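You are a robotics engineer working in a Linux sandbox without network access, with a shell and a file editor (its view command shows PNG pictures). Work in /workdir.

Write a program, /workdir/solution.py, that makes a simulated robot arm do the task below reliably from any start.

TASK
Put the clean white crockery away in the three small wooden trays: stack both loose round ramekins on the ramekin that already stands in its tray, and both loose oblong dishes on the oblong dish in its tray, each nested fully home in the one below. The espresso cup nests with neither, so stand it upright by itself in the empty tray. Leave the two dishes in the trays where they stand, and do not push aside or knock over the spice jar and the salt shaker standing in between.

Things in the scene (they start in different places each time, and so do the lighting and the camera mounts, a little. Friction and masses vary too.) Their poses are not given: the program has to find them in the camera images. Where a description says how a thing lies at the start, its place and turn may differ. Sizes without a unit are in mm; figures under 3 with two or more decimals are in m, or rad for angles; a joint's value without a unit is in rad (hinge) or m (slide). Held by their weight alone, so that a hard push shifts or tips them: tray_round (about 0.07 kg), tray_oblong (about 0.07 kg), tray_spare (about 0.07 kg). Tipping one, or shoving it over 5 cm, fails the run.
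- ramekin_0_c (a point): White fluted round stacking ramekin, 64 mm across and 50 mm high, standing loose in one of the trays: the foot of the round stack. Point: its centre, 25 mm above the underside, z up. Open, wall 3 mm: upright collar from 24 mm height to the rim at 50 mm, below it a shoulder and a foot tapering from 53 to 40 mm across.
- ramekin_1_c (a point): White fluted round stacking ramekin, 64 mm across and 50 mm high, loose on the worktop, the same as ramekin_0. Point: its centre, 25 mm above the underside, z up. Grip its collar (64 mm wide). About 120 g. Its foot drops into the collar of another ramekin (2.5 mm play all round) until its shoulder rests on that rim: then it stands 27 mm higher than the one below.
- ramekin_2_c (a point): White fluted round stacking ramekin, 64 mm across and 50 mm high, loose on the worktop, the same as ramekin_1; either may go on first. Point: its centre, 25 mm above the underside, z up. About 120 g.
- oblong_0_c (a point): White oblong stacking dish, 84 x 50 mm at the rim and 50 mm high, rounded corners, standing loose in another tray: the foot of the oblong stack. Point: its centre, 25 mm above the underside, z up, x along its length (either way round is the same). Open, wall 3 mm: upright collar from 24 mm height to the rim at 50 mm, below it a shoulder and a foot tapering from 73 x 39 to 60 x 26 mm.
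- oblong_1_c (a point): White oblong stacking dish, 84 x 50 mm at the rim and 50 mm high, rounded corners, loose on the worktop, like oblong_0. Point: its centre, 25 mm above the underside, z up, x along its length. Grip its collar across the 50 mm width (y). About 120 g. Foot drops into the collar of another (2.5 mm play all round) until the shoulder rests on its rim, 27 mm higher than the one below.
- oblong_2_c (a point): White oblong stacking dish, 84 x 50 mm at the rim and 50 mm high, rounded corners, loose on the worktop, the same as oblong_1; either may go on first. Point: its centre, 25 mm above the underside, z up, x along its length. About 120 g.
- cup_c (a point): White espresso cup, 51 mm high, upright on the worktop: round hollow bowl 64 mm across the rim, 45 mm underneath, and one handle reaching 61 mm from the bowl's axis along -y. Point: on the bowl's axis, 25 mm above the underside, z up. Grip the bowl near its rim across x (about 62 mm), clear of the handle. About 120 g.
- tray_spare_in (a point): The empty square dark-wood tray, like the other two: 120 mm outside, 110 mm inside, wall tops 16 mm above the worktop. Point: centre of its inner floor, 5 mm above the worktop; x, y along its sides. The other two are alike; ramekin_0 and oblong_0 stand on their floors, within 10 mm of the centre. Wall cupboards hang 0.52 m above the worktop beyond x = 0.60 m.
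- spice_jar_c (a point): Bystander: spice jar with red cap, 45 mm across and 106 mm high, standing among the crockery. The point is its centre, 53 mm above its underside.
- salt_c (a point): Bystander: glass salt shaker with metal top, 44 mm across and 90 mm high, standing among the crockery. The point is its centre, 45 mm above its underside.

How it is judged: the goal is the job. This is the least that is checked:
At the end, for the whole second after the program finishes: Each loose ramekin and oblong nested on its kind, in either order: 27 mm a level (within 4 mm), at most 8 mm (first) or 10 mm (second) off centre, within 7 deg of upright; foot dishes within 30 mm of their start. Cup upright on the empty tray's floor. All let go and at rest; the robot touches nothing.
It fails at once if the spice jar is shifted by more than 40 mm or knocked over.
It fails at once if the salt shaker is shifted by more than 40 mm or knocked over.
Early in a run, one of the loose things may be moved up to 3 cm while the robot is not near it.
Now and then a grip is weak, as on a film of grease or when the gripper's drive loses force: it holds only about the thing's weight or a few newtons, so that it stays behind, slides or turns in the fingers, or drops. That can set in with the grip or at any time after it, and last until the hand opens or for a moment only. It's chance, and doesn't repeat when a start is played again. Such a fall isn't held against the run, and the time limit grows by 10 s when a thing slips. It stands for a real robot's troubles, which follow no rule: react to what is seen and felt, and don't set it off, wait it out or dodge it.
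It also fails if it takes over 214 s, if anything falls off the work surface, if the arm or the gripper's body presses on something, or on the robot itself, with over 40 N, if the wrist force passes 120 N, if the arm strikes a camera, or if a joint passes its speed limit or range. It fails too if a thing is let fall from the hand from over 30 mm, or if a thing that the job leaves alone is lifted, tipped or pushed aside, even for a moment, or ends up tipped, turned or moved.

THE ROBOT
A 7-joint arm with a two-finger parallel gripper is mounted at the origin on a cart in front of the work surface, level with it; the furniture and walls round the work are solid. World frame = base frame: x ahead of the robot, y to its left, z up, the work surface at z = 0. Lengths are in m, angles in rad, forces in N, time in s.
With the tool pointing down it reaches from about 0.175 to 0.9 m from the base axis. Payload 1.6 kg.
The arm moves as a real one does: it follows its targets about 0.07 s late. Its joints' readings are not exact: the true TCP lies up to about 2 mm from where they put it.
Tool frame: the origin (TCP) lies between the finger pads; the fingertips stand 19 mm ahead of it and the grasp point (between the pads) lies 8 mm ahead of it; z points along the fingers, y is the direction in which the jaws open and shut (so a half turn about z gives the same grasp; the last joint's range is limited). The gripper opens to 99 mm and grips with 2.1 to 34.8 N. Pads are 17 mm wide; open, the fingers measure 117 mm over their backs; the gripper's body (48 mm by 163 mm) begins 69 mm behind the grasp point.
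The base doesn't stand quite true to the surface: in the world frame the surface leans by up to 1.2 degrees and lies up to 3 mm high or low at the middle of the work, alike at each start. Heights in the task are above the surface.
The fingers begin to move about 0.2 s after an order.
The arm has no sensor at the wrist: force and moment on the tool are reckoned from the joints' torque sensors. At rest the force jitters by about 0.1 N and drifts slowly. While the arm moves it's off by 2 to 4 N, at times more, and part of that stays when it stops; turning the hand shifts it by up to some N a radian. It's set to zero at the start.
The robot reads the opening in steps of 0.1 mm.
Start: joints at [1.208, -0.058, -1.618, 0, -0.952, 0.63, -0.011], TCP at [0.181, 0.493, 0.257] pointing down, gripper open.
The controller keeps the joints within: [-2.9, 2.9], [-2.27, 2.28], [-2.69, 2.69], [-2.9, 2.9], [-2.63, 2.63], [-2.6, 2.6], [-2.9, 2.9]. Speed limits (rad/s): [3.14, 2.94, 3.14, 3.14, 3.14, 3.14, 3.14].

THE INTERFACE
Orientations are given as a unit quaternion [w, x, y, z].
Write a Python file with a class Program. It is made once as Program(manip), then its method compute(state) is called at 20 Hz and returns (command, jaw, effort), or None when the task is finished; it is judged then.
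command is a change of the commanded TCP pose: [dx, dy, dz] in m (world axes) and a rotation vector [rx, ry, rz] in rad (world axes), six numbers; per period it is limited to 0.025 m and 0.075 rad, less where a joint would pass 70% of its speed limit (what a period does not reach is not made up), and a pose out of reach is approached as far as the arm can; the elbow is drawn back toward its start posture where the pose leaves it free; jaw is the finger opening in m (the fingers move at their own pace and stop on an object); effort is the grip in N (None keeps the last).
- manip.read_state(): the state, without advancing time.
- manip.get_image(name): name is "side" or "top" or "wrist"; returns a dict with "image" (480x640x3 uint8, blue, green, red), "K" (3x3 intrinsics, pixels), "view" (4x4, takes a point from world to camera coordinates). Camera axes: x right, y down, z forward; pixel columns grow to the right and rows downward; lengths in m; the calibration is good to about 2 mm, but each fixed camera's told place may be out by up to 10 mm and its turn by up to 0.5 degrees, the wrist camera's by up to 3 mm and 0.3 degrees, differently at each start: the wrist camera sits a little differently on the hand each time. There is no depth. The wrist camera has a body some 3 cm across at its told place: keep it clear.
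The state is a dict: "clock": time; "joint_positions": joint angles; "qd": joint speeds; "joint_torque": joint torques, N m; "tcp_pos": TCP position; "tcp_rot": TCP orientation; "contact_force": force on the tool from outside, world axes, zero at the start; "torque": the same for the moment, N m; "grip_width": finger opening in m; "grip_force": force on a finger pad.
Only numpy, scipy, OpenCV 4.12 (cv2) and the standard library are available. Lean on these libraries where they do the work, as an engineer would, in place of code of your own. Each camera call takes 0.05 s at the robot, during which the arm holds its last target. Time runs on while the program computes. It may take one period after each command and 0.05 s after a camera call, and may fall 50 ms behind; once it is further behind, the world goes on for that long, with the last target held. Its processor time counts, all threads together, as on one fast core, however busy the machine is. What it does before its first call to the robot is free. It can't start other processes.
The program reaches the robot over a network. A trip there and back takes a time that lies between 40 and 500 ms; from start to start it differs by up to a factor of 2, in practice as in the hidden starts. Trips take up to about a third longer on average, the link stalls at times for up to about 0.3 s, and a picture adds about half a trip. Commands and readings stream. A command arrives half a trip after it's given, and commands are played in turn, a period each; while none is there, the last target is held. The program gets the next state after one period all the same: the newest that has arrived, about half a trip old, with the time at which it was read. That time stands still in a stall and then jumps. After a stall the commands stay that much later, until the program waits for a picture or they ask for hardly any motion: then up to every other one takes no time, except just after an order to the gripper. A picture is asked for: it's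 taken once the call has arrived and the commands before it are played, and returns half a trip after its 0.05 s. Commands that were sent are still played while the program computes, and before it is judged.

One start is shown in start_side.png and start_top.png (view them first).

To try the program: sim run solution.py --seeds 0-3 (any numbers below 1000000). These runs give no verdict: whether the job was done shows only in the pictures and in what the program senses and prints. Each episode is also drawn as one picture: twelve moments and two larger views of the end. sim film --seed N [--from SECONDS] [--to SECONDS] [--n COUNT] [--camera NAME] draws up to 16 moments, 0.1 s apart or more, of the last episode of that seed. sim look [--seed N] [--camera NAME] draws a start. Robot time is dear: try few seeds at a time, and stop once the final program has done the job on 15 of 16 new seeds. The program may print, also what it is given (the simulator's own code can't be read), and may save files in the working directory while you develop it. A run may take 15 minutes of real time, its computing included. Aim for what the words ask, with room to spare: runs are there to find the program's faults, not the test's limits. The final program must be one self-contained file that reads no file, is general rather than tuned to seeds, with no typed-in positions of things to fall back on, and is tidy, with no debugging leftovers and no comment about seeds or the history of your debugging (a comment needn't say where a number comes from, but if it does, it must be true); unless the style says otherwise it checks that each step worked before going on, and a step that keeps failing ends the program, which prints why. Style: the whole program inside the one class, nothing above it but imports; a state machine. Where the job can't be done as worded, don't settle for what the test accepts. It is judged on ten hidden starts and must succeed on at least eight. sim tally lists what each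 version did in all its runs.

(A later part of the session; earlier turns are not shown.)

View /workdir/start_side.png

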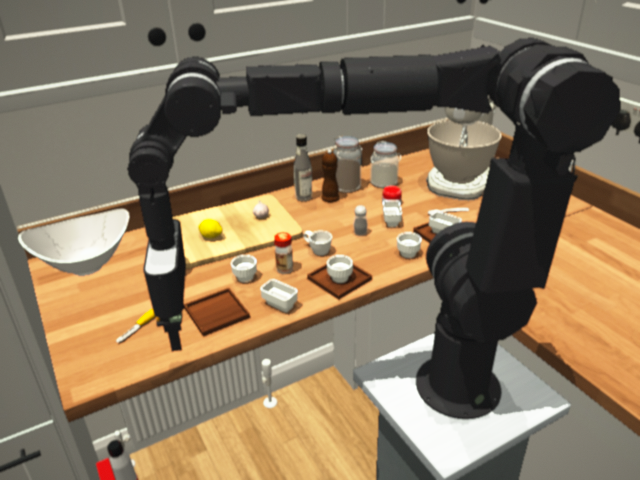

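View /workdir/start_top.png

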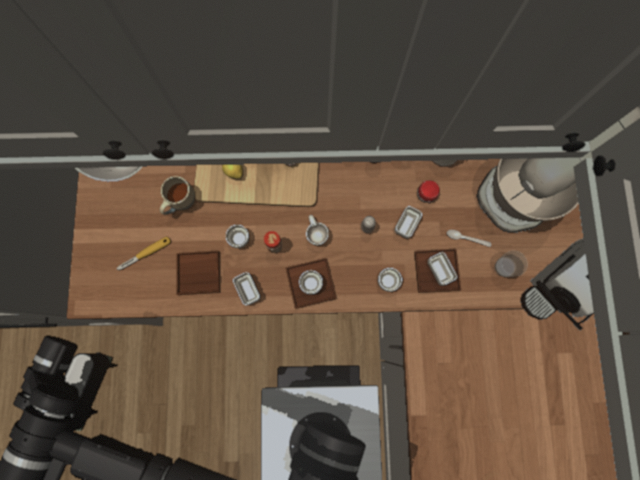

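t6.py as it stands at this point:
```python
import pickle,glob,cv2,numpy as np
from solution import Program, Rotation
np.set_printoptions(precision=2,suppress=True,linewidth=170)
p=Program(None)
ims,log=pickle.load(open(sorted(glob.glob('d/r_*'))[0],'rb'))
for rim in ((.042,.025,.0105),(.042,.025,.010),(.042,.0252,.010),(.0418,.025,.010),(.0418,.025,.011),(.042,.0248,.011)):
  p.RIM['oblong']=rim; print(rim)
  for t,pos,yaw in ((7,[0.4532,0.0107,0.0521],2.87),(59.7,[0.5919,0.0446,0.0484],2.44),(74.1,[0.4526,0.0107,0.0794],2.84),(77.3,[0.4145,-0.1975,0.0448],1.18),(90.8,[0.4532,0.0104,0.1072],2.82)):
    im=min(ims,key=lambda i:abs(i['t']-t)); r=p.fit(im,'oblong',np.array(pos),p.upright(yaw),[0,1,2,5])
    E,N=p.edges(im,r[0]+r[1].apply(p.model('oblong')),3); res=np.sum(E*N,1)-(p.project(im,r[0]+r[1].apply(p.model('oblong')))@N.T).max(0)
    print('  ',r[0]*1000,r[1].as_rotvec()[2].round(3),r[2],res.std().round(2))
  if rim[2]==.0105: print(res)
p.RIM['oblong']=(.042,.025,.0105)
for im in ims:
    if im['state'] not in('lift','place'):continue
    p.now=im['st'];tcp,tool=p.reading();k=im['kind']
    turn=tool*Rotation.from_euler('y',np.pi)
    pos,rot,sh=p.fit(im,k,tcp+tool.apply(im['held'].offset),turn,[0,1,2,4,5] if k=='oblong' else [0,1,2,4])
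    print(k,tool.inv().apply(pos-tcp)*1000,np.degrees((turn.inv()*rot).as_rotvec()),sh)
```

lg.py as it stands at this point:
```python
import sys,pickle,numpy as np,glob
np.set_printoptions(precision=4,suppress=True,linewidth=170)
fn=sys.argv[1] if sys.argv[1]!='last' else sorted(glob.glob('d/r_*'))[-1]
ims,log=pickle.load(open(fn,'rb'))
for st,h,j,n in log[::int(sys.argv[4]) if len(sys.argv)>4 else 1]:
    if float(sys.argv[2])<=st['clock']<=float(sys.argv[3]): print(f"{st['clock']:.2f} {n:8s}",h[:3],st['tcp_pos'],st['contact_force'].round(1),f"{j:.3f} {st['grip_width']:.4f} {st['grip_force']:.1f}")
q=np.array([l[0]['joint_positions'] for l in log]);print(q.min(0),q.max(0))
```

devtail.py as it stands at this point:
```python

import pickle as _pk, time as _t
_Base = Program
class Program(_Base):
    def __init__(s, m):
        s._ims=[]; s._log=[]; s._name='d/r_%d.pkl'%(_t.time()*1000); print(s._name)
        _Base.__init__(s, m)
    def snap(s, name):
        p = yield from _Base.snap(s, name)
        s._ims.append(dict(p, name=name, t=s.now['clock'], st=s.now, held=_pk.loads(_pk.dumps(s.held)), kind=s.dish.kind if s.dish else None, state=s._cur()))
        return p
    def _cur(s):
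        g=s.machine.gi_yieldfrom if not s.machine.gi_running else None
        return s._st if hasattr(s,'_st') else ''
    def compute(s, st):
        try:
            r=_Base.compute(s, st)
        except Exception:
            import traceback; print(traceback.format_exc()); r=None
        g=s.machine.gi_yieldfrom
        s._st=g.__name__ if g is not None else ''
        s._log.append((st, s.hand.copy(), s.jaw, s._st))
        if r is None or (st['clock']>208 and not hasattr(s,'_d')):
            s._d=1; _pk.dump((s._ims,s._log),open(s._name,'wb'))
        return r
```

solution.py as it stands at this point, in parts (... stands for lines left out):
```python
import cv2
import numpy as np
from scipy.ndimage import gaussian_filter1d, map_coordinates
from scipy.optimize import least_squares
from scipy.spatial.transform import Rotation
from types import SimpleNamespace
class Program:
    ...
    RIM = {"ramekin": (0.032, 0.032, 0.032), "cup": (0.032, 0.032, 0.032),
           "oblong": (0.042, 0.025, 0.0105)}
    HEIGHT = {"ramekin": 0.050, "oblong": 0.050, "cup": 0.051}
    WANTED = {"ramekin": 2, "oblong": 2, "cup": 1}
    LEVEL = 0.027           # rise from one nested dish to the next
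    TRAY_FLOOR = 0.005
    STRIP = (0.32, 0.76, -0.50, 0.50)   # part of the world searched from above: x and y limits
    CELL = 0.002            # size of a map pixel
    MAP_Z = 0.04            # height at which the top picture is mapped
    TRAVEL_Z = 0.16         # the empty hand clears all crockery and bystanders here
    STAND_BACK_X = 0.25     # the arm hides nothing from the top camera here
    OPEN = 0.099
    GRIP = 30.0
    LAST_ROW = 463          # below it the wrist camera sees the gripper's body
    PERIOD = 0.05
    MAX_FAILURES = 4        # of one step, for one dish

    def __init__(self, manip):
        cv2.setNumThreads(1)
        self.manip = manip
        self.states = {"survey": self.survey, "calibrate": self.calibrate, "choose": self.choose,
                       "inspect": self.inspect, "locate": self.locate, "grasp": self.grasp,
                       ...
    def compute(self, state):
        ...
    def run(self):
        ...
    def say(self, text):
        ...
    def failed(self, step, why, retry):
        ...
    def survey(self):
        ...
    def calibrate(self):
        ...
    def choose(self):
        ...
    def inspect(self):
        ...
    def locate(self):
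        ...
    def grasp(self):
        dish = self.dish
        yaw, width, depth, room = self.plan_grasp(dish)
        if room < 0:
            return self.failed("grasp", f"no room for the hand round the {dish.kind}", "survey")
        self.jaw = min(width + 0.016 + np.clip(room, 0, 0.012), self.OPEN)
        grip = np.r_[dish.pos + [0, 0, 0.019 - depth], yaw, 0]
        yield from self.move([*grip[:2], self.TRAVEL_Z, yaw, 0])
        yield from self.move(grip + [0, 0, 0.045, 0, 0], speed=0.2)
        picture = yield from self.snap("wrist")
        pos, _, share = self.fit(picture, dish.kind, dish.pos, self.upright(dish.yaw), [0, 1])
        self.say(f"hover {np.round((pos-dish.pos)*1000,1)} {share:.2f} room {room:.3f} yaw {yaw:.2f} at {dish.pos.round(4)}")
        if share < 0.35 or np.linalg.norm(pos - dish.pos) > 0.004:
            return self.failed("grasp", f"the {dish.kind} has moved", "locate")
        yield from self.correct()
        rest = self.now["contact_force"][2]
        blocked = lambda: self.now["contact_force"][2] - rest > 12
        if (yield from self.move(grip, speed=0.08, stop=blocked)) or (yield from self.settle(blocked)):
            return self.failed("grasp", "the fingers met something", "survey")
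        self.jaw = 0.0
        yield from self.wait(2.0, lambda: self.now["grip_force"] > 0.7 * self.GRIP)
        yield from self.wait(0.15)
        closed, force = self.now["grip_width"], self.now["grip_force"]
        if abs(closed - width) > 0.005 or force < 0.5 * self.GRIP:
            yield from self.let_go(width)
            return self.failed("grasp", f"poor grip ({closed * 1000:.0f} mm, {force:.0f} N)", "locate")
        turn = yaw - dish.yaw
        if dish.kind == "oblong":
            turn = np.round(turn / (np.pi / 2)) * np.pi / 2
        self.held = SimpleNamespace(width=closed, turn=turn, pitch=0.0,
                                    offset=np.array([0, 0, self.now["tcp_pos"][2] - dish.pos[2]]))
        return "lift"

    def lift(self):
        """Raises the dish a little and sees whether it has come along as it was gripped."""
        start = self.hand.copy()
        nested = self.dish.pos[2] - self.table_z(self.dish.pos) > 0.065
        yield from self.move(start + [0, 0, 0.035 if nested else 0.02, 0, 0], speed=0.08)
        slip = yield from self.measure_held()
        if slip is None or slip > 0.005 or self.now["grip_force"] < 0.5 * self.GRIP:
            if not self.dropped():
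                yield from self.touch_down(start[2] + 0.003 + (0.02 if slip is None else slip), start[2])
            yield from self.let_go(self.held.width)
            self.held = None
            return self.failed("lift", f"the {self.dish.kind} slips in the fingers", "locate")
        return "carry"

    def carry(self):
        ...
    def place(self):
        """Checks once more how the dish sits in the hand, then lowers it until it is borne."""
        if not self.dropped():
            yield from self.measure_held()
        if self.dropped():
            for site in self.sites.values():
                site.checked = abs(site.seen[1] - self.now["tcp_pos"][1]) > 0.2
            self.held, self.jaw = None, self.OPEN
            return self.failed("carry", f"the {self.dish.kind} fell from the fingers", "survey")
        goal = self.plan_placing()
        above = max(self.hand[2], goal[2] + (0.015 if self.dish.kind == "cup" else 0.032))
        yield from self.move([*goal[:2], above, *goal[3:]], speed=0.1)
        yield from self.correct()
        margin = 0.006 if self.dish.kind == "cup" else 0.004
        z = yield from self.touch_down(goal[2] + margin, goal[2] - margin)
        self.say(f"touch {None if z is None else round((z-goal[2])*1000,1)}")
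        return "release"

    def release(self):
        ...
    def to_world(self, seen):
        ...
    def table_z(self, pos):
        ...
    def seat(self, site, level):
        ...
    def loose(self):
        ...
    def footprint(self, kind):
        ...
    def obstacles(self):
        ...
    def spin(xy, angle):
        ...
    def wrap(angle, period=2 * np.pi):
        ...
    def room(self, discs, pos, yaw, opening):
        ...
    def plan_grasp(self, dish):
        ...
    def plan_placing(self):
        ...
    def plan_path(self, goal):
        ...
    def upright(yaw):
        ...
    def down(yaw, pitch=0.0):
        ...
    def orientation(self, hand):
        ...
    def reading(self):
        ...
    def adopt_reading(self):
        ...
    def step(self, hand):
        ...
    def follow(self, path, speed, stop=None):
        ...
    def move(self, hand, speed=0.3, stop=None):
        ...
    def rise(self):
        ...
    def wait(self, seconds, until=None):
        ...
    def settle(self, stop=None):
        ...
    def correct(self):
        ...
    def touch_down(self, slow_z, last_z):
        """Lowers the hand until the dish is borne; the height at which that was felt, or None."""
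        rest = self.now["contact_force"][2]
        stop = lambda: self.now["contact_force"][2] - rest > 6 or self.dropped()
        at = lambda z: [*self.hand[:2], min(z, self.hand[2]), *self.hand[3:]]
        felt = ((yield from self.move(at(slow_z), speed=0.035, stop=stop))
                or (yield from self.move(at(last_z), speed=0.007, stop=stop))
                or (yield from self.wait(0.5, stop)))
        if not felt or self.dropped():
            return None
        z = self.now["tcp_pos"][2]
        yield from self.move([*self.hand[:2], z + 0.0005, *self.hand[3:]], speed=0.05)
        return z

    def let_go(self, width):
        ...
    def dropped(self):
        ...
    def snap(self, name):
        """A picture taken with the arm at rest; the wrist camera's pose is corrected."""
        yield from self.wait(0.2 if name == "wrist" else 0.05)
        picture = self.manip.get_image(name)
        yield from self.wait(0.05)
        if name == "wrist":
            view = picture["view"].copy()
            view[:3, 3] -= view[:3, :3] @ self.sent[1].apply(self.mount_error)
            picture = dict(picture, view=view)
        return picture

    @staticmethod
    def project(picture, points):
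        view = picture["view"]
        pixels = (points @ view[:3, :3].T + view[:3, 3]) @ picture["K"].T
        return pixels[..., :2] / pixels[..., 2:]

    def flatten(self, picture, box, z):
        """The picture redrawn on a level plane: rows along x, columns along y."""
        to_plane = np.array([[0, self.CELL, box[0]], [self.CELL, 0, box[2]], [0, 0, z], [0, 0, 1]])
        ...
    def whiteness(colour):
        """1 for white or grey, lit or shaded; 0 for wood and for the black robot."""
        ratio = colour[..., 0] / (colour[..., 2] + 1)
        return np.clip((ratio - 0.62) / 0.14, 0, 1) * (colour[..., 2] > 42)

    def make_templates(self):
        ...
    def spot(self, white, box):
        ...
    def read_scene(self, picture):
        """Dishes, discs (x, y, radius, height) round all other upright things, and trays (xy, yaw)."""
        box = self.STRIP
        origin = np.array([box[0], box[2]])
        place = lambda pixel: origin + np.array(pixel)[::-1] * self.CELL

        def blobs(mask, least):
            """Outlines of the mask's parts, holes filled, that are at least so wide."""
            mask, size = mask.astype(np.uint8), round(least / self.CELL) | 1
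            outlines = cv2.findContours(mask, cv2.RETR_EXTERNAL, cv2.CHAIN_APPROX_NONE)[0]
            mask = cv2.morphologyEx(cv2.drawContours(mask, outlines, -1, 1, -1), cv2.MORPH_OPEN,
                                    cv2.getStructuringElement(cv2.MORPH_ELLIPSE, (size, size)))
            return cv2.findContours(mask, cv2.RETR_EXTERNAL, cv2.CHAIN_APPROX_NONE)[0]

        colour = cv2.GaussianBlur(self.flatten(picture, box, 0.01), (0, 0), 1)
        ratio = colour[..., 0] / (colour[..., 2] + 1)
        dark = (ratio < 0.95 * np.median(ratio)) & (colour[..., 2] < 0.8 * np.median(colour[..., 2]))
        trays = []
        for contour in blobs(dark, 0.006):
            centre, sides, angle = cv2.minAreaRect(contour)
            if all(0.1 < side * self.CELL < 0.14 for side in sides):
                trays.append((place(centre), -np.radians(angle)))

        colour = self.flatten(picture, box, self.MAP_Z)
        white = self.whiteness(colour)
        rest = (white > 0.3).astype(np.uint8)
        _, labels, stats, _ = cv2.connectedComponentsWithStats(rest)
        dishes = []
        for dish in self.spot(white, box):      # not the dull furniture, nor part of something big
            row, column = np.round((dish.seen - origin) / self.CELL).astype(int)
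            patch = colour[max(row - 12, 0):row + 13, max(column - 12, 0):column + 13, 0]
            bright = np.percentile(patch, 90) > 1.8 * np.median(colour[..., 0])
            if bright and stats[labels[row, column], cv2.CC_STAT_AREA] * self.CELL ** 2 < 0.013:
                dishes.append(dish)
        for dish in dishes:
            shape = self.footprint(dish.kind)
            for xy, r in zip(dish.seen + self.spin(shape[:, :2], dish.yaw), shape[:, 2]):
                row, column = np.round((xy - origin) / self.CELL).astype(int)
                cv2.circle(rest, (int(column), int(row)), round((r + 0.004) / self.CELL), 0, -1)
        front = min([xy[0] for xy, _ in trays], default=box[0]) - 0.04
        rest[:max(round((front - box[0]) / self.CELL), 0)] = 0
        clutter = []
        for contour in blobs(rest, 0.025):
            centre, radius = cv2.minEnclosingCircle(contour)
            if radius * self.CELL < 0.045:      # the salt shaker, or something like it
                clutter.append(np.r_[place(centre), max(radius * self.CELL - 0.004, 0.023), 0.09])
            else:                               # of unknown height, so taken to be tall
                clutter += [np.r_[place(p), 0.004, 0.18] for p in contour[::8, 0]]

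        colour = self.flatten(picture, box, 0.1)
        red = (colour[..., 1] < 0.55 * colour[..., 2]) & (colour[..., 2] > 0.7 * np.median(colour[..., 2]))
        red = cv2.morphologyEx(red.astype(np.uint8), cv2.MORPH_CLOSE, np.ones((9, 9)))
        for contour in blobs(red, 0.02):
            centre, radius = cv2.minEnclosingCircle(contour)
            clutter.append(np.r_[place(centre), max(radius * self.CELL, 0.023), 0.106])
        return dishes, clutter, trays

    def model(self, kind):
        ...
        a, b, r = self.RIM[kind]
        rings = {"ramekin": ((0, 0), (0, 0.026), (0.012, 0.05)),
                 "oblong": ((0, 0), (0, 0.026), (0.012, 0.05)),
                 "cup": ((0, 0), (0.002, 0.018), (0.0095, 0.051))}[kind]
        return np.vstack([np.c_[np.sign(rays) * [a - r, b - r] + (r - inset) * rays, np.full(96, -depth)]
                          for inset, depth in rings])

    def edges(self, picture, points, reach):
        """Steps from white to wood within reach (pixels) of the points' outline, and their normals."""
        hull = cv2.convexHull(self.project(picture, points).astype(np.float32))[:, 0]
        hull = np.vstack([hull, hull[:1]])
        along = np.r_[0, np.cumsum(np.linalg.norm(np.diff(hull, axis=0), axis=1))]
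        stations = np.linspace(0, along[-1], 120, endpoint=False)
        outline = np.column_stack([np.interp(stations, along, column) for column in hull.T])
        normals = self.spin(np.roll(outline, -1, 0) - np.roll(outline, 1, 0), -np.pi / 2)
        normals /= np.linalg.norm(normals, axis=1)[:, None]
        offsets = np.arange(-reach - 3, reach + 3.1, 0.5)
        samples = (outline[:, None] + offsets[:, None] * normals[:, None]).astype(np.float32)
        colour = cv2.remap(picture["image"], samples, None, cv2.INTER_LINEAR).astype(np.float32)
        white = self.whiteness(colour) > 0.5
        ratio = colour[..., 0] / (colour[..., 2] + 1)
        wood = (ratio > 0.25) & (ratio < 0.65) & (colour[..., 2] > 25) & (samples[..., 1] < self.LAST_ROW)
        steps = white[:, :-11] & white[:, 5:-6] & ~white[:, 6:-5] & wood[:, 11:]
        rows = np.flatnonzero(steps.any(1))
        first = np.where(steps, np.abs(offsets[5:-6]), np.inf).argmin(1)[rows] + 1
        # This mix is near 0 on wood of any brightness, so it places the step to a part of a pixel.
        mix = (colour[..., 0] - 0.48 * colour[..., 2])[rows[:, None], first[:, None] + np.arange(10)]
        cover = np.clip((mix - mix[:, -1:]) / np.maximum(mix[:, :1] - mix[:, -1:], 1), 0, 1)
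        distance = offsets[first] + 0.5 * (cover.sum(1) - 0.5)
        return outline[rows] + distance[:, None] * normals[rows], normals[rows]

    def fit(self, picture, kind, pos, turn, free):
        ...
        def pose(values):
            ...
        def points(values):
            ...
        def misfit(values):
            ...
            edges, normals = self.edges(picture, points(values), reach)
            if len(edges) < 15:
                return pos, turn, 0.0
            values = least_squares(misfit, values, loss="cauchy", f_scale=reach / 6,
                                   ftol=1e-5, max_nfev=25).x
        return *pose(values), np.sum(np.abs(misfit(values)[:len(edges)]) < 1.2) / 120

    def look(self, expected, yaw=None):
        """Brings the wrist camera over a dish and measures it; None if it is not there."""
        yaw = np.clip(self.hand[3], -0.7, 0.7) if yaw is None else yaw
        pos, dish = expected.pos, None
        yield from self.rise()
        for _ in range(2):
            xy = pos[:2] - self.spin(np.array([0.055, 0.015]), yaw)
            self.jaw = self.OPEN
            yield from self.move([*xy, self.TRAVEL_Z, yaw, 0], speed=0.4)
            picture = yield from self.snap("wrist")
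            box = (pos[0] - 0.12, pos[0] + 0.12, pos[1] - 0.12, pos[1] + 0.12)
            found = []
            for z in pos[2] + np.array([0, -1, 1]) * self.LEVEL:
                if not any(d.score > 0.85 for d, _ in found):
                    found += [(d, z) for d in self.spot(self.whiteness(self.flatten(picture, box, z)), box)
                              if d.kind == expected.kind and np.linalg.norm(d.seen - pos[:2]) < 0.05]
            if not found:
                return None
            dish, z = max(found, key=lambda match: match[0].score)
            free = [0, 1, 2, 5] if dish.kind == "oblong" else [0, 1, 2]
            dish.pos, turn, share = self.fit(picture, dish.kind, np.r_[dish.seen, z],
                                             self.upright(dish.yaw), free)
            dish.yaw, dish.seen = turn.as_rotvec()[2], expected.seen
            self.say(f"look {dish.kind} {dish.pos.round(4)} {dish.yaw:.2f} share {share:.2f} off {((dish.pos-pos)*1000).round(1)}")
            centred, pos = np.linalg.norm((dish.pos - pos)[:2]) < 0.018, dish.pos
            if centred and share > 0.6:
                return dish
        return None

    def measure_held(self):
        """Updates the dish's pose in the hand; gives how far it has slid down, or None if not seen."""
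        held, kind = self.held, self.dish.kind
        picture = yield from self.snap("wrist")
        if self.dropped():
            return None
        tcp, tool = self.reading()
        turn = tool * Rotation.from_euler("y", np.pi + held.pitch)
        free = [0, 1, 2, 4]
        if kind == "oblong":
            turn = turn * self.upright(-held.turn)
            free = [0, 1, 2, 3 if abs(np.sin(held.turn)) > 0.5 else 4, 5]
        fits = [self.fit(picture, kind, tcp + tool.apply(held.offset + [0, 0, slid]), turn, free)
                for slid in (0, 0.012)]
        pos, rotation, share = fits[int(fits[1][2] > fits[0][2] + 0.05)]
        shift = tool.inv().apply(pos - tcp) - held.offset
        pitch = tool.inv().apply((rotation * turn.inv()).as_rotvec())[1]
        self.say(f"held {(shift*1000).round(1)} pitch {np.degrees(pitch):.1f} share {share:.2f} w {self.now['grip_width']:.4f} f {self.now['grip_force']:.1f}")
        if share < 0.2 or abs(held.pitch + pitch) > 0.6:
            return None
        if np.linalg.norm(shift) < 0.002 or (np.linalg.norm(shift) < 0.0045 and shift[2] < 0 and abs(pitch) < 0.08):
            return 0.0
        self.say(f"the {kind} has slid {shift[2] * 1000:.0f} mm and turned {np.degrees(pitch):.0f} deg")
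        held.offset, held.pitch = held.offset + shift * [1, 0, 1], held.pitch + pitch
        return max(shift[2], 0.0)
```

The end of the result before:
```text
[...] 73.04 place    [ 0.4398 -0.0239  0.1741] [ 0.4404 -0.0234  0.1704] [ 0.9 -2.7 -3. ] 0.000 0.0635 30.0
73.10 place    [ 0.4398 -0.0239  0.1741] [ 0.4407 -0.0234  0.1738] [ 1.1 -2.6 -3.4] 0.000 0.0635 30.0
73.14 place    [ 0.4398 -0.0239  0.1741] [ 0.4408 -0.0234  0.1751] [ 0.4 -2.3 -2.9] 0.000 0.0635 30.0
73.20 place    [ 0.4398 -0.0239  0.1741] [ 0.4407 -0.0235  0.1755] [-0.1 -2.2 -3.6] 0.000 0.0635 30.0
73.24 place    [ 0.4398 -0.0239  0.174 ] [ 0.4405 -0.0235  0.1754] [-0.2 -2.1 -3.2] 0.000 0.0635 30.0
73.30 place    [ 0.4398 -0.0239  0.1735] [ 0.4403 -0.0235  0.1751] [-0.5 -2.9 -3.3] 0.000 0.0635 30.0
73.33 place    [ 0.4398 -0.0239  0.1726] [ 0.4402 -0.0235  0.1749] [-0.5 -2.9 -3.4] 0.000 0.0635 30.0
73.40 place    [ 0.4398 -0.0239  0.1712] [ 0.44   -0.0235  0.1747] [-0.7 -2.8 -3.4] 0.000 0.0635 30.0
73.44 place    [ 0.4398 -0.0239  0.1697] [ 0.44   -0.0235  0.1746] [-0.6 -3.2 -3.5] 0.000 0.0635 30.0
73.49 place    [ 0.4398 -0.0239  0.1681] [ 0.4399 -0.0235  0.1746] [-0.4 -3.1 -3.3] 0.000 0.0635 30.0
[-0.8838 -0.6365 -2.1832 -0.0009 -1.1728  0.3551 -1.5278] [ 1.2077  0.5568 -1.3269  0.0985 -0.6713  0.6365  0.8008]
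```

```bash
cd /workdir; cat > ed.py <<'E'
s=open('solution.py').read()
def rep(a,b):
    global s
    assert s.count(a)==1,a
    s=s.replace(a,b)
def between(a,b,new):
    global s
    assert s.count(a)==1,a
    i=s.index(a); j=s.index(b,i) if b else len(s)
    s=s[:i]+new+s[j:]
def save(): open('solution.py','w').write(s)
E
python3 - <<'E'
exec(open('ed.py').read())
rep("    LAST_ROW = 463          # below it the wrist camera sees the gripper's body\n","")
rep('''        ratio = colour[..., 0] / (colour[..., 2] + 1)
        return np.clip((ratio - 0.62) / 0.14, 0, 1) * (colour[..., 2] > 42)
''','''        blue, green, red = np.moveaxis(colour, -1, 0)
        white = np.minimum((blue / (red + 1) - 0.62) / 0.14, (blue / (green + 1) - 0.75) / 0.08)
        return np.clip(white, 0, 1) * (red > 42)
''')
between("    def edges(self","    def look(self",'''    def edges(self, picture, pixels, points, reach):
        """Steps from white to wood near the outline of a model's projected points.

        Gives the steps, the outline's normals there and the model points that belong to them.
        """
        hull = cv2.convexHull(pixels.astype(np.float32), returnPoints=False)[:, 0]
        hull = np.c_[pixels, points][np.r_[hull, hull[0]]]
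        along = np.r_[0, np.cumsum(np.linalg.norm(np.diff(hull[:, :2], axis=0), axis=1))]
        stations = np.linspace(0, along[-1], self.STATIONS, endpoint=False)
        outline, points = np.hsplit(np.column_stack([np.interp(stations, along, c) for c in hull.T]), [2])
        normals = self.spin(np.roll(outline, -1, 0) - np.roll(outline, 1, 0), -np.pi / 2)
        normals /= np.linalg.norm(normals, axis=1)[:, None]
        offsets = np.arange(-reach - 3, reach + 3.1, 0.5)
        samples = (outline[:, None] + offsets[:, None] * normals[:, None]).astype(np.float32)
        colour = cv2.remap(picture["image"], samples, None, cv2.INTER_LINEAR).astype(np.float32)
        white = self.whiteness(colour) > 0.5
        wood = (colour[..., 0] < 0.7 * colour[..., 2]) & (colour[..., 2] > 25) & ~white
        steps = white[:, :-11] & white[:, 5:-6] & ~white[:, 6:-5] & wood[:, 11:]
        rows = np.flatnonzero(steps.any(1))
        first = np.where(steps, np.abs(offsets[5:-6]), np.inf).argmin(1)[rows] + 1
        # This mix is near 0 on wood of any brightness, so it places the step to a part of a pixel.
        mix = (colour[..., 0] - 0.48 * colour[..., 2])[rows[:, None], first[:, None] + np.arange(10)]
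        cover = np.clip((mix - mix[:, -1:]) / np.maximum(mix[:, :1] - mix[:, -1:], 1), 0, 1)
        distance = offsets[first] + 0.5 * (cover.sum(1) - 0.5)
        return outline[rows] + distance[:, None] * normals[rows], normals[rows], points[rows]

    def fit(self, pictures, kind, pos, turn, free, reaches=(20, 10, 5, 3), pull=0.02):
        """Fits a dish's outline. Free are some of [x, y, z, roll, pitch, yaw] in its own frame.

        Gives its position, its rotation and the share of the outline that agrees with the pictures.
        """
        model, unit = self.model(kind), np.array([0.001] * 3 + [0.03] * 3)

        def pose(values):
            change = np.zeros(6)
            change[free] = values * unit[free]
            return pos + turn.apply(change[:3]), turn * Rotation.from_rotvec(change[3:])

        def misfit(values):
            centre, rotation = pose(values)
            return np.concatenate([np.sum((steps - self.project(p, centre + rotation.apply(points))) * normals, 1)
                                   for p, (steps, normals, points) in zip(pictures, matches)] + [pull * values])

        values = np.zeros(len(free))
        for reach in reaches:
            centre, rotation = pose(values)
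            matches = [self.edges(p, self.project(p, centre + rotation.apply(model)), model, reach)
                       for p in pictures]
            if min(len(steps) for steps, _, _ in matches) < 12:
                return pos, turn, 0.0
            values = least_squares(misfit, values, loss="cauchy", f_scale=reach / 5, ftol=1e-3, max_nfev=12).x
        agreeing = np.sum(np.abs(misfit(values)[:-len(free)]) < 1.3)
        return *pose(values), agreeing / (self.STATIONS * len(pictures))

''')
rep("    PERIOD = 0.05\n","    STATIONS = 120          # points on an outline at which its edge is sought\n    PERIOD = 0.05\n")
rep('''        if name == "wrist":
            view = picture["view"].copy()
            view[:3, 3] -= view[:3, :3] @ self.sent[1].apply(self.mount_error)
            picture = dict(picture, view=view)
        return picture
''','''        if name == "wrist":
            view = picture["view"].copy()
            view[:3, 3] -= view[:3, :3] @ self.sent[1].apply(self.mount_error)
            picture = dict(picture, view=view, image=self.hide_gripper(picture["image"]))
        return picture

    @staticmethod
    def hide_gripper(image):
        """Blacks out the gripper body's yellow edge, low in the wrist picture: it would pass for wood."""
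        blue, green, red = np.median(image[400:, 280:400], axis=1).T
        yellow = np.flatnonzero((blue < 0.35 * red) & (green > 0.6 * red))
        image = image.copy()
        image[400 + (yellow[0] if len(yellow) else 80) - 4:] = 0
        return image
''')
rep("self.fit(picture, dish.kind, dish.pos,","self.fit([picture], dish.kind, dish.pos,")
rep("self.fit(picture, dish.kind, np.r_","self.fit([picture], dish.kind, np.r_")
between("    def measure_held",None,'''    def measure_held(self):
        """Updates the dish's pose in the hand; gives how far it has slid down, or None if not seen."""
        picture = yield from self.snap("wrist")
        return None if self.dropped() else self.fit_held(picture)

    def fit_held(self, picture):
        held, kind = self.held, self.dish.kind
        tcp, tool = self.reading()
        spin = self.upright(-held.turn if kind == "oblong" else 0)
        free = [0, 1, 2, 4] if kind != "oblong" else [0, 1, 2, 3 if abs(np.sin(held.turn)) > 0.5 else 4, 5]

        def attempt(slid, pitch, pull):
            start = tool * Rotation.from_euler("y", np.pi + held.pitch + pitch) * spin
            pos, turn, share = self.fit([picture], kind, tcp + tool.apply(held.offset + [0, 0, slid]), start,
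                                        free, (8, 5, 3), pull)
            offset = tool.inv().apply(pos - tcp)
            pitch += tool.inv().apply((turn * start.inv()).as_rotvec())[1]
            between_pads = abs(offset[1]) < 0.003 and -0.01 < offset[2] < 0.024 and abs(offset[0]) < 0.015
            return share * between_pads, offset - held.offset, pitch

        # The fit reads a dish that sits as it was gripped as 1 to 3 mm too high.
        share, shift, pitch = attempt(-0.0015, 0, 1.0)
        self.say(f"held {(shift*1000).round(1)} pitch {np.degrees(pitch):.1f} share {share:.2f} w {self.now['grip_width']:.4f} f {self.now['grip_force']:.1f}")
        if share > 0.25 and np.linalg.norm(shift + [0, 0, 0.0015]) < 0.003 and abs(pitch) < 0.07:
            return 0.0
        pitches = (0, -0.3, 0.3) if kind == "cup" else (0,)
        share, shift, pitch = max((attempt(slid, pitch, 0.2 if kind == "cup" else 0.6) for pitch in pitches
                                   for slid in np.arange(0, 0.021, 0.004)), key=lambda result: result[0])
        if share < 0.2:
            return None
        shift = shift * [1, 0, 1] + [0, 0, 0.0015]
        self.say(f"the {kind} has slid {shift[2] * 1000:.0f} mm and turned {np.degrees(pitch):.0f} deg {shift[0]*1000:.1f} {share:.2f}")
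        held.offset, held.pitch = held.offset + shift, held.pitch + pitch
        return max(shift[2], 0.0)
''')
rep('''        self.held = SimpleNamespace(width=closed, turn=turn, pitch=0.0,
                                    offset=np.array([0, 0, self.now["tcp_pos"][2] - dish.pos[2]]))
''','''        sunk = self.now["tcp_pos"][2] - dish.pos[2]
        self.held = SimpleNamespace(width=closed, turn=turn, pitch=0.0, sunk=sunk,
                                    offset=np.array([0, 0, sunk]))
''')
rep('''        if not self.dropped():
            yield from self.measure_held()
''','''        slip = None if self.dropped() else (yield from self.measure_held())
''')
rep('''        margin = 0.006 if self.dish.kind == "cup" else 0.004
        z = yield from self.touch_down(goal[2] + margin, goal[2] - margin)
''','''        # Whatever the camera has said, the hand goes on down until the dish is borne, or as low as
        # one that has not slid would need.
        margin = 0.006 if self.dish.kind == "cup" else 0.004
        lowest = goal[2] - max(self.held.offset[2] - self.held.sunk, 0) - margin - 0.001
        z = yield from self.touch_down(goal[2] + (0.02 if slip is None else margin), lowest)
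''')
rep("or (yield from self.wait(0.5, stop)))","or (yield from self.settle(stop)))")
save()
E
sed -i "s|s._name='d/r_%d.pkl'%(_t.time()\*1000); print(s._name)|s._name=None|; s|        s._ims.append|        if s._name is None: s._name='d/r_%d_%d.pkl'%(_t.time(),int(p['image'].sum())%10000); print(s._name)\n        s._ims.append|" devtail.py
cat > t6.py <<'E'
import pickle,glob,cv2,numpy as np,time
from types import SimpleNamespace as N
from solution import Program, Rotation
np.set_printoptions(precision=2,suppress=True,linewidth=170)
p=Program(None)
for f in sorted(glob.glob('d/r_*')):
  ims,log=pickle.load(open(f,'rb'));print(f)
  for im in ims:
    if im['name']!='wrist':continue
    im['image']=p.hide_gripper(im['image'])
    p.now=im['st']
    if im['state'] in('lift','place'):
        p.held=im['held'];p.dish=N(kind=im['kind']);t=time.time();r=p.fit_held(im);print('      ',im['kind'],im['state'],r,round(time.time()-t,2))
    if im['state']=='locate':
        c=np.linalg.inv(im['view'])[:3,3];box=(c[0]-.12,c[0]+.12,c[1]-.12,c[1]+.12)
        col=p.flatten(im,box,.05);d=min(p.spot(p.whiteness(col),box),key=lambda d:np.linalg.norm(d.seen-c[:2]))
        r=p.fit([im],d.kind,d.pos,p.upright(d.yaw),[0,1,2,5]); i,j=((d.seen-[box[0],box[2]])/.002).astype(int);q=col[i-9:i+9,j-9:j+9]
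        print('   L',d.kind,round(d.score,2),r[0]*1000,r[2],(q[...,0]/q[...,1]).min())
E
python3 t6.py; python3 lg.py d/r_1799219771468.pkl 37.5 39.8 2
```

```text
d/r_1799219314318.pkl
   L ramekin 1.0 [593.05 299.56  52.05] 1.0 0.9032258
  16.3 s  held [ 1.3  0.2 -0.8] pitch 0.3 share 0.66 w 0.0635 f 30.0
       ramekin lift 0.0 0.01
  18.3 s  held [ 0.   0.  -1.4] pitch 1.3 share 0.46 w 0.0635 f 30.0
       ramekin place 0.0 0.01
   L ramekin 1.0 [459.66 152.75  49.16] 1.0 0.90909094
  31.5 s  held [ 0.7  0.  -0.8] pitch 0.1 share 0.62 w 0.0635 f 30.0
       ramekin lift 0.0 0.01
  33.7 s  held [ 0.7  0.4 -1.1] pitch -0.0 share 0.38 w 0.0635 f 30.0
       ramekin place 0.0 0.01
   L cup 0.93 [ 518.51 -213.05   47.46] 0.8916666666666667 0.89215684
  48.8 s  held [-1.   0.1 -2.5] pitch 0.0 share 0.61 w 0.0614 f 30.0
       cup lift 0.0 0.01
  50.6 s  held [-3.7  0.4 -1. ] pitch 1.1 share 0.40 w 0.0614 f 30.0
  50.6 s  the cup has slid 6 mm and turned 11 deg -3.2 0.42
       cup place 0.005850518890898422 0.28
   L oblong 0.94 [591.92  44.64  48.19] 0.9833333333333333 0.73015875
  66.3 s  held [ 1.1  0.2 -2.5] pitch 0.2 share 0.52 w 0.0496 f 30.0
       oblong lift 0.0 0.01
  69.0 s  held [ 1.1 -0.  -1.9] pitch 0.3 share 0.33 w 0.0496 f 30.0
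       oblong place 0.0 0.01
   L oblong 0.96 [ 414.49 -197.53   45.18] 1.0 0.84375
  83.3 s  held [ 0.1 -0.3 -2.4] pitch 0.5 share 0.52 w 0.0496 f 29.9
       oblong lift 0.0 0.01
  85.8 s  held [ 0.2  0.2 -1.6] pitch 0.1 share 0.33 w 0.0496 f 29.9
       oblong place 0.0 0.01
d/r_1799219771468.pkl
   L cup 0.92 [ 559.93 -245.01   48.87] 0.8916666666666667 0.90909094
  16.9 s  held [-1.2 -0.1 -2.7] pitch -0.6 share 0.46 w 0.0612 f 29.9
       cup lift 0.0 0.01
  18.9 s  held [-0.9 -0.1 -2.5] pitch -0.5 share 0.45 w 0.0612 f 29.9
       cup place 0.0 0.01
   L ramekin 1.0 [579.04 251.78  48.21] 1.0 0.93636364
  33.9 s  held [ 0.3 -0.7 -1.9] pitch 0.3 share 0.48 w 0.0635 f 30.0
       ramekin lift 0.0 0.01
  36.1 s  held [-0.9 -0.1 -3. ] pitch 0.3 share 0.29 w 0.0635 f 30.0
       ramekin place 0.0 0.01
   L ramekin 0.97 [ 464.84 -171.36   43.98] 1.0 0.9369369
  51.9 s  held [-0.4 -0.7 -2.1] pitch -0.2 share 0.47 w 0.0635 f 30.0
       ramekin lift 0.0 0.01
  55.8 s  held [-1.3 -0.1 -3.6] pitch 1.0 share 0.38 w 0.0635 f 30.0
       ramekin place 0.0 0.01
   L oblong 0.96 [573.   -52.72  44.92] 1.0 0.6910569
   L oblong 0.96 [572.97 -52.71  44.94] 1.0 0.6859504
   L oblong 0.96 [573.   -52.72  44.92] 1.0 0.696
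   L oblong 0.96 [572.98 -52.7   44.95] 1.0 0.68939394
  76.5 s  held [ 0.9 -0.3 -2.6] pitch 0.0 share 0.55 w 0.0496 f 30.0
       oblong lift 0.0 0.01
   L oblong 0.96 [572.55 -52.94  45.3 ] 1.0 0.6929134
  87.7 s  held [ 0.9 -0.4 -2. ] pitch -0.0 share 0.54 w 0.0496 f 30.0
       oblong lift 0.0 0.01
   L oblong 0.96 [572.08 -53.15  45.31] 1.0 0.6984127
  98.8 s  held [ 0.9 -0.4 -1.9] pitch 0.1 share 0.54 w 0.0496 f 30.0
       oblong lift 0.0 0.01
   L oblong 0.96 [571.61 -53.31  45.29] 1.0 0.6929134
 110.1 s  held [ 0.9 -0.4 -2. ] pitch 0.1 share 0.54 w 0.0496 f 30.0
       oblong lift 0.0 0.01
d/r_1799219771483.pkl
   L oblong 0.96 [ 457.27 -170.99   47.8 ] 1.0 0.8469388
  16.2 s  held [ 0.5 -0.4 -1.9] pitch 0.1 share 0.57 w 0.0496 f 30.0
       oblong lift 0.0 0.01
  18.2 s  held [ 0.4 -1.  -0.9] pitch 0.1 share 0.42 w 0.0496 f 30.0
       oblong place 0.0 0.01
   L oblong 0.99 [560.13  -4.83  49.91] 1.0 0.85263157
  33.5 s  held [ 0.1 -0.9 -1.7] pitch 0.1 share 0.57 w 0.0496 f 30.0
       oblong lift 0.0 0.01
  36.5 s  held [-0.  -0.6 -1.3] pitch -0.1 share 0.41 w 0.0496 f 30.0
       oblong place 0.0 0.02
   L cup 0.94 [ 621.08 -337.04   49.74] 0.9 0.9073171
  51.5 s  held [-1.4 -0.4 -2.5] pitch 1.5 share 0.54 w 0.0615 f 30.0
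       cup lift 0.0 0.01
  55.9 s  held [-1.6  0.2 -1.4] pitch 1.5 share 0.61 w 0.0615 f 30.0
       cup place 0.0 0.01
   L ramekin 1.0 [479.15 175.27  50.56] 1.0 0.90217394
  69.8 s  held [ 0.4 -0.5 -1.5] pitch 0.1 share 0.62 w 0.0635 f 30.0
       ramekin lift 0.0 0.01
  72.0 s  held [-0.3 -0.8 -2.6] pitch -0.7 share 0.17 w 0.0635 f 30.0
       ramekin place None 0.07
   L ramekin 1.0 [566.07 202.12  51.85] 1.0 0.89915967
  87.9 s  held [-0.  -0.9 -1.3] pitch -0.2 share 0.62 w 0.0635 f 30.0
       ramekin lift 0.0 0.01
  91.2 s  held [-1.1 -0.2 -1.9] pitch 0.7 share 0.35 w 0.0635 f 30.0
       ramekin place 0.0 0.01
37.58 place    [0.4362 0.3642 0.0838] [0.436  0.3642 0.0888] [ 1.   2.5 -1.5] 0.000 0.0635 30.0
37.67 place    [0.4362 0.3642 0.0832] [0.4363 0.3645 0.0888] [ 0.9  2.4 -1.4] 0.000 0.0635 30.0
37.77 place    [0.4362 0.3642 0.0825] [0.4369 0.365  0.0874] [ 1.3  2.2 -2. ] 0.000 0.0635 30.0
37.87 place    [0.4362 0.3642 0.0818] [0.4363 0.3645 0.085 ] [ 0.8  1.2 -3. ] 0.000 0.0635 30.0
37.98 place    [0.4362 0.3642 0.0811] [0.4362 0.3645 0.0842] [ 0.5  1.1 -2.1] 0.000 0.0635 30.0
38.07 place    [0.4362 0.3642 0.0804] [0.4364 0.3647 0.0841] [ 0.6  1.2 -1.9] 0.000 0.0635 30.0
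38.17 place    [0.4362 0.3642 0.0798] [0.4364 0.3647 0.0834] [ 0.8  0.7 -1.8] 0.000 0.0635 30.0
38.27 place    [0.4362 0.3642 0.0791] [0.4364 0.3646 0.0826] [ 0.8  0.6 -1.1] 0.000 0.0635 30.0
38.38 place    [0.4362 0.3642 0.0784] [0.4363 0.3646 0.0818] [ 1.   0.7 -0.9] 0.000 0.0635 30.0
38.46 place    [0.4362 0.3642 0.0777] [0.4363 0.3646 0.0812] [ 1.5  0.7 -0.9] 0.000 0.0635 30.0
38.58 place    [0.4362 0.3642 0.0771] [0.4363 0.3646 0.0805] [ 1.6  1.1 -0.9] 0.000 0.0635 30.0
38.67 place    [0.4362 0.3642 0.0766] [0.4363 0.3646 0.0798] [ 1.4  1.2 -0.9] 0.000 0.0635 30.0
38.77 place    [0.4362 0.3642 0.0764] [0.4364 0.3647 0.0794] [0.2 1.5 2.9] 0.000 0.0635 30.0
38.86 place    [0.4362 0.3642 0.0764] [0.4365 0.3648 0.0792] [-0.3  1.4  3. ] 0.000 0.0635 30.0
38.98 place    [0.4362 0.3642 0.0764] [0.4367 0.365  0.0785] [-0.1  1.6  2.6] 0.000 0.0635 30.0
39.07 place    [0.4362 0.3642 0.0764] [0.4368 0.3651 0.0777] [1.1 2.3 3.6] 0.000 0.0635 30.0
39.17 place    [0.4362 0.3642 0.0764] [0.4367 0.365  0.0771] [1.4 3.2 4.1] 0.000 0.0635 30.0
39.27 place    [0.4362 0.3642 0.0764] [0.4367 0.365  0.0771] [1.3 3.1 4.2] 0.000 0.0635 30.0
39.38 release  [0.4362 0.3642 0.0764] [0.4367 0.365  0.077 ] [1.4 3.2 4.3] 0.083 0.0635 30.0
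39.46 release  [0.4362 0.3642 0.0764] [0.4367 0.365  0.077 ] [1.7 3.4 4.3] 0.083 0.0635 30.0
39.57 release  [0.4362 0.3642 0.0764] [0.4367 0.3649 0.077 ] [1.7 3.5 4.1] 0.083 0.0635 30.0
39.67 release  [0.4362 0.3642 0.0764] [0.4366 0.3649 0.0769] [1.9 3.5 4.2] 0.083 0.0635 30.0
39.77 release  [0.4362 0.3642 0.0764] [0.4366 0.3649 0.0769] [1.9 3.7 4.2] 0.083 0.0635 30.0
[-0.9138 -0.6362 -2.1834 -0.0059 -1.1741  0.3558 -1.0777] [ 1.2077  0.3814 -1.4832  0.0009 -0.7142  0.6298  1.584 ]
```

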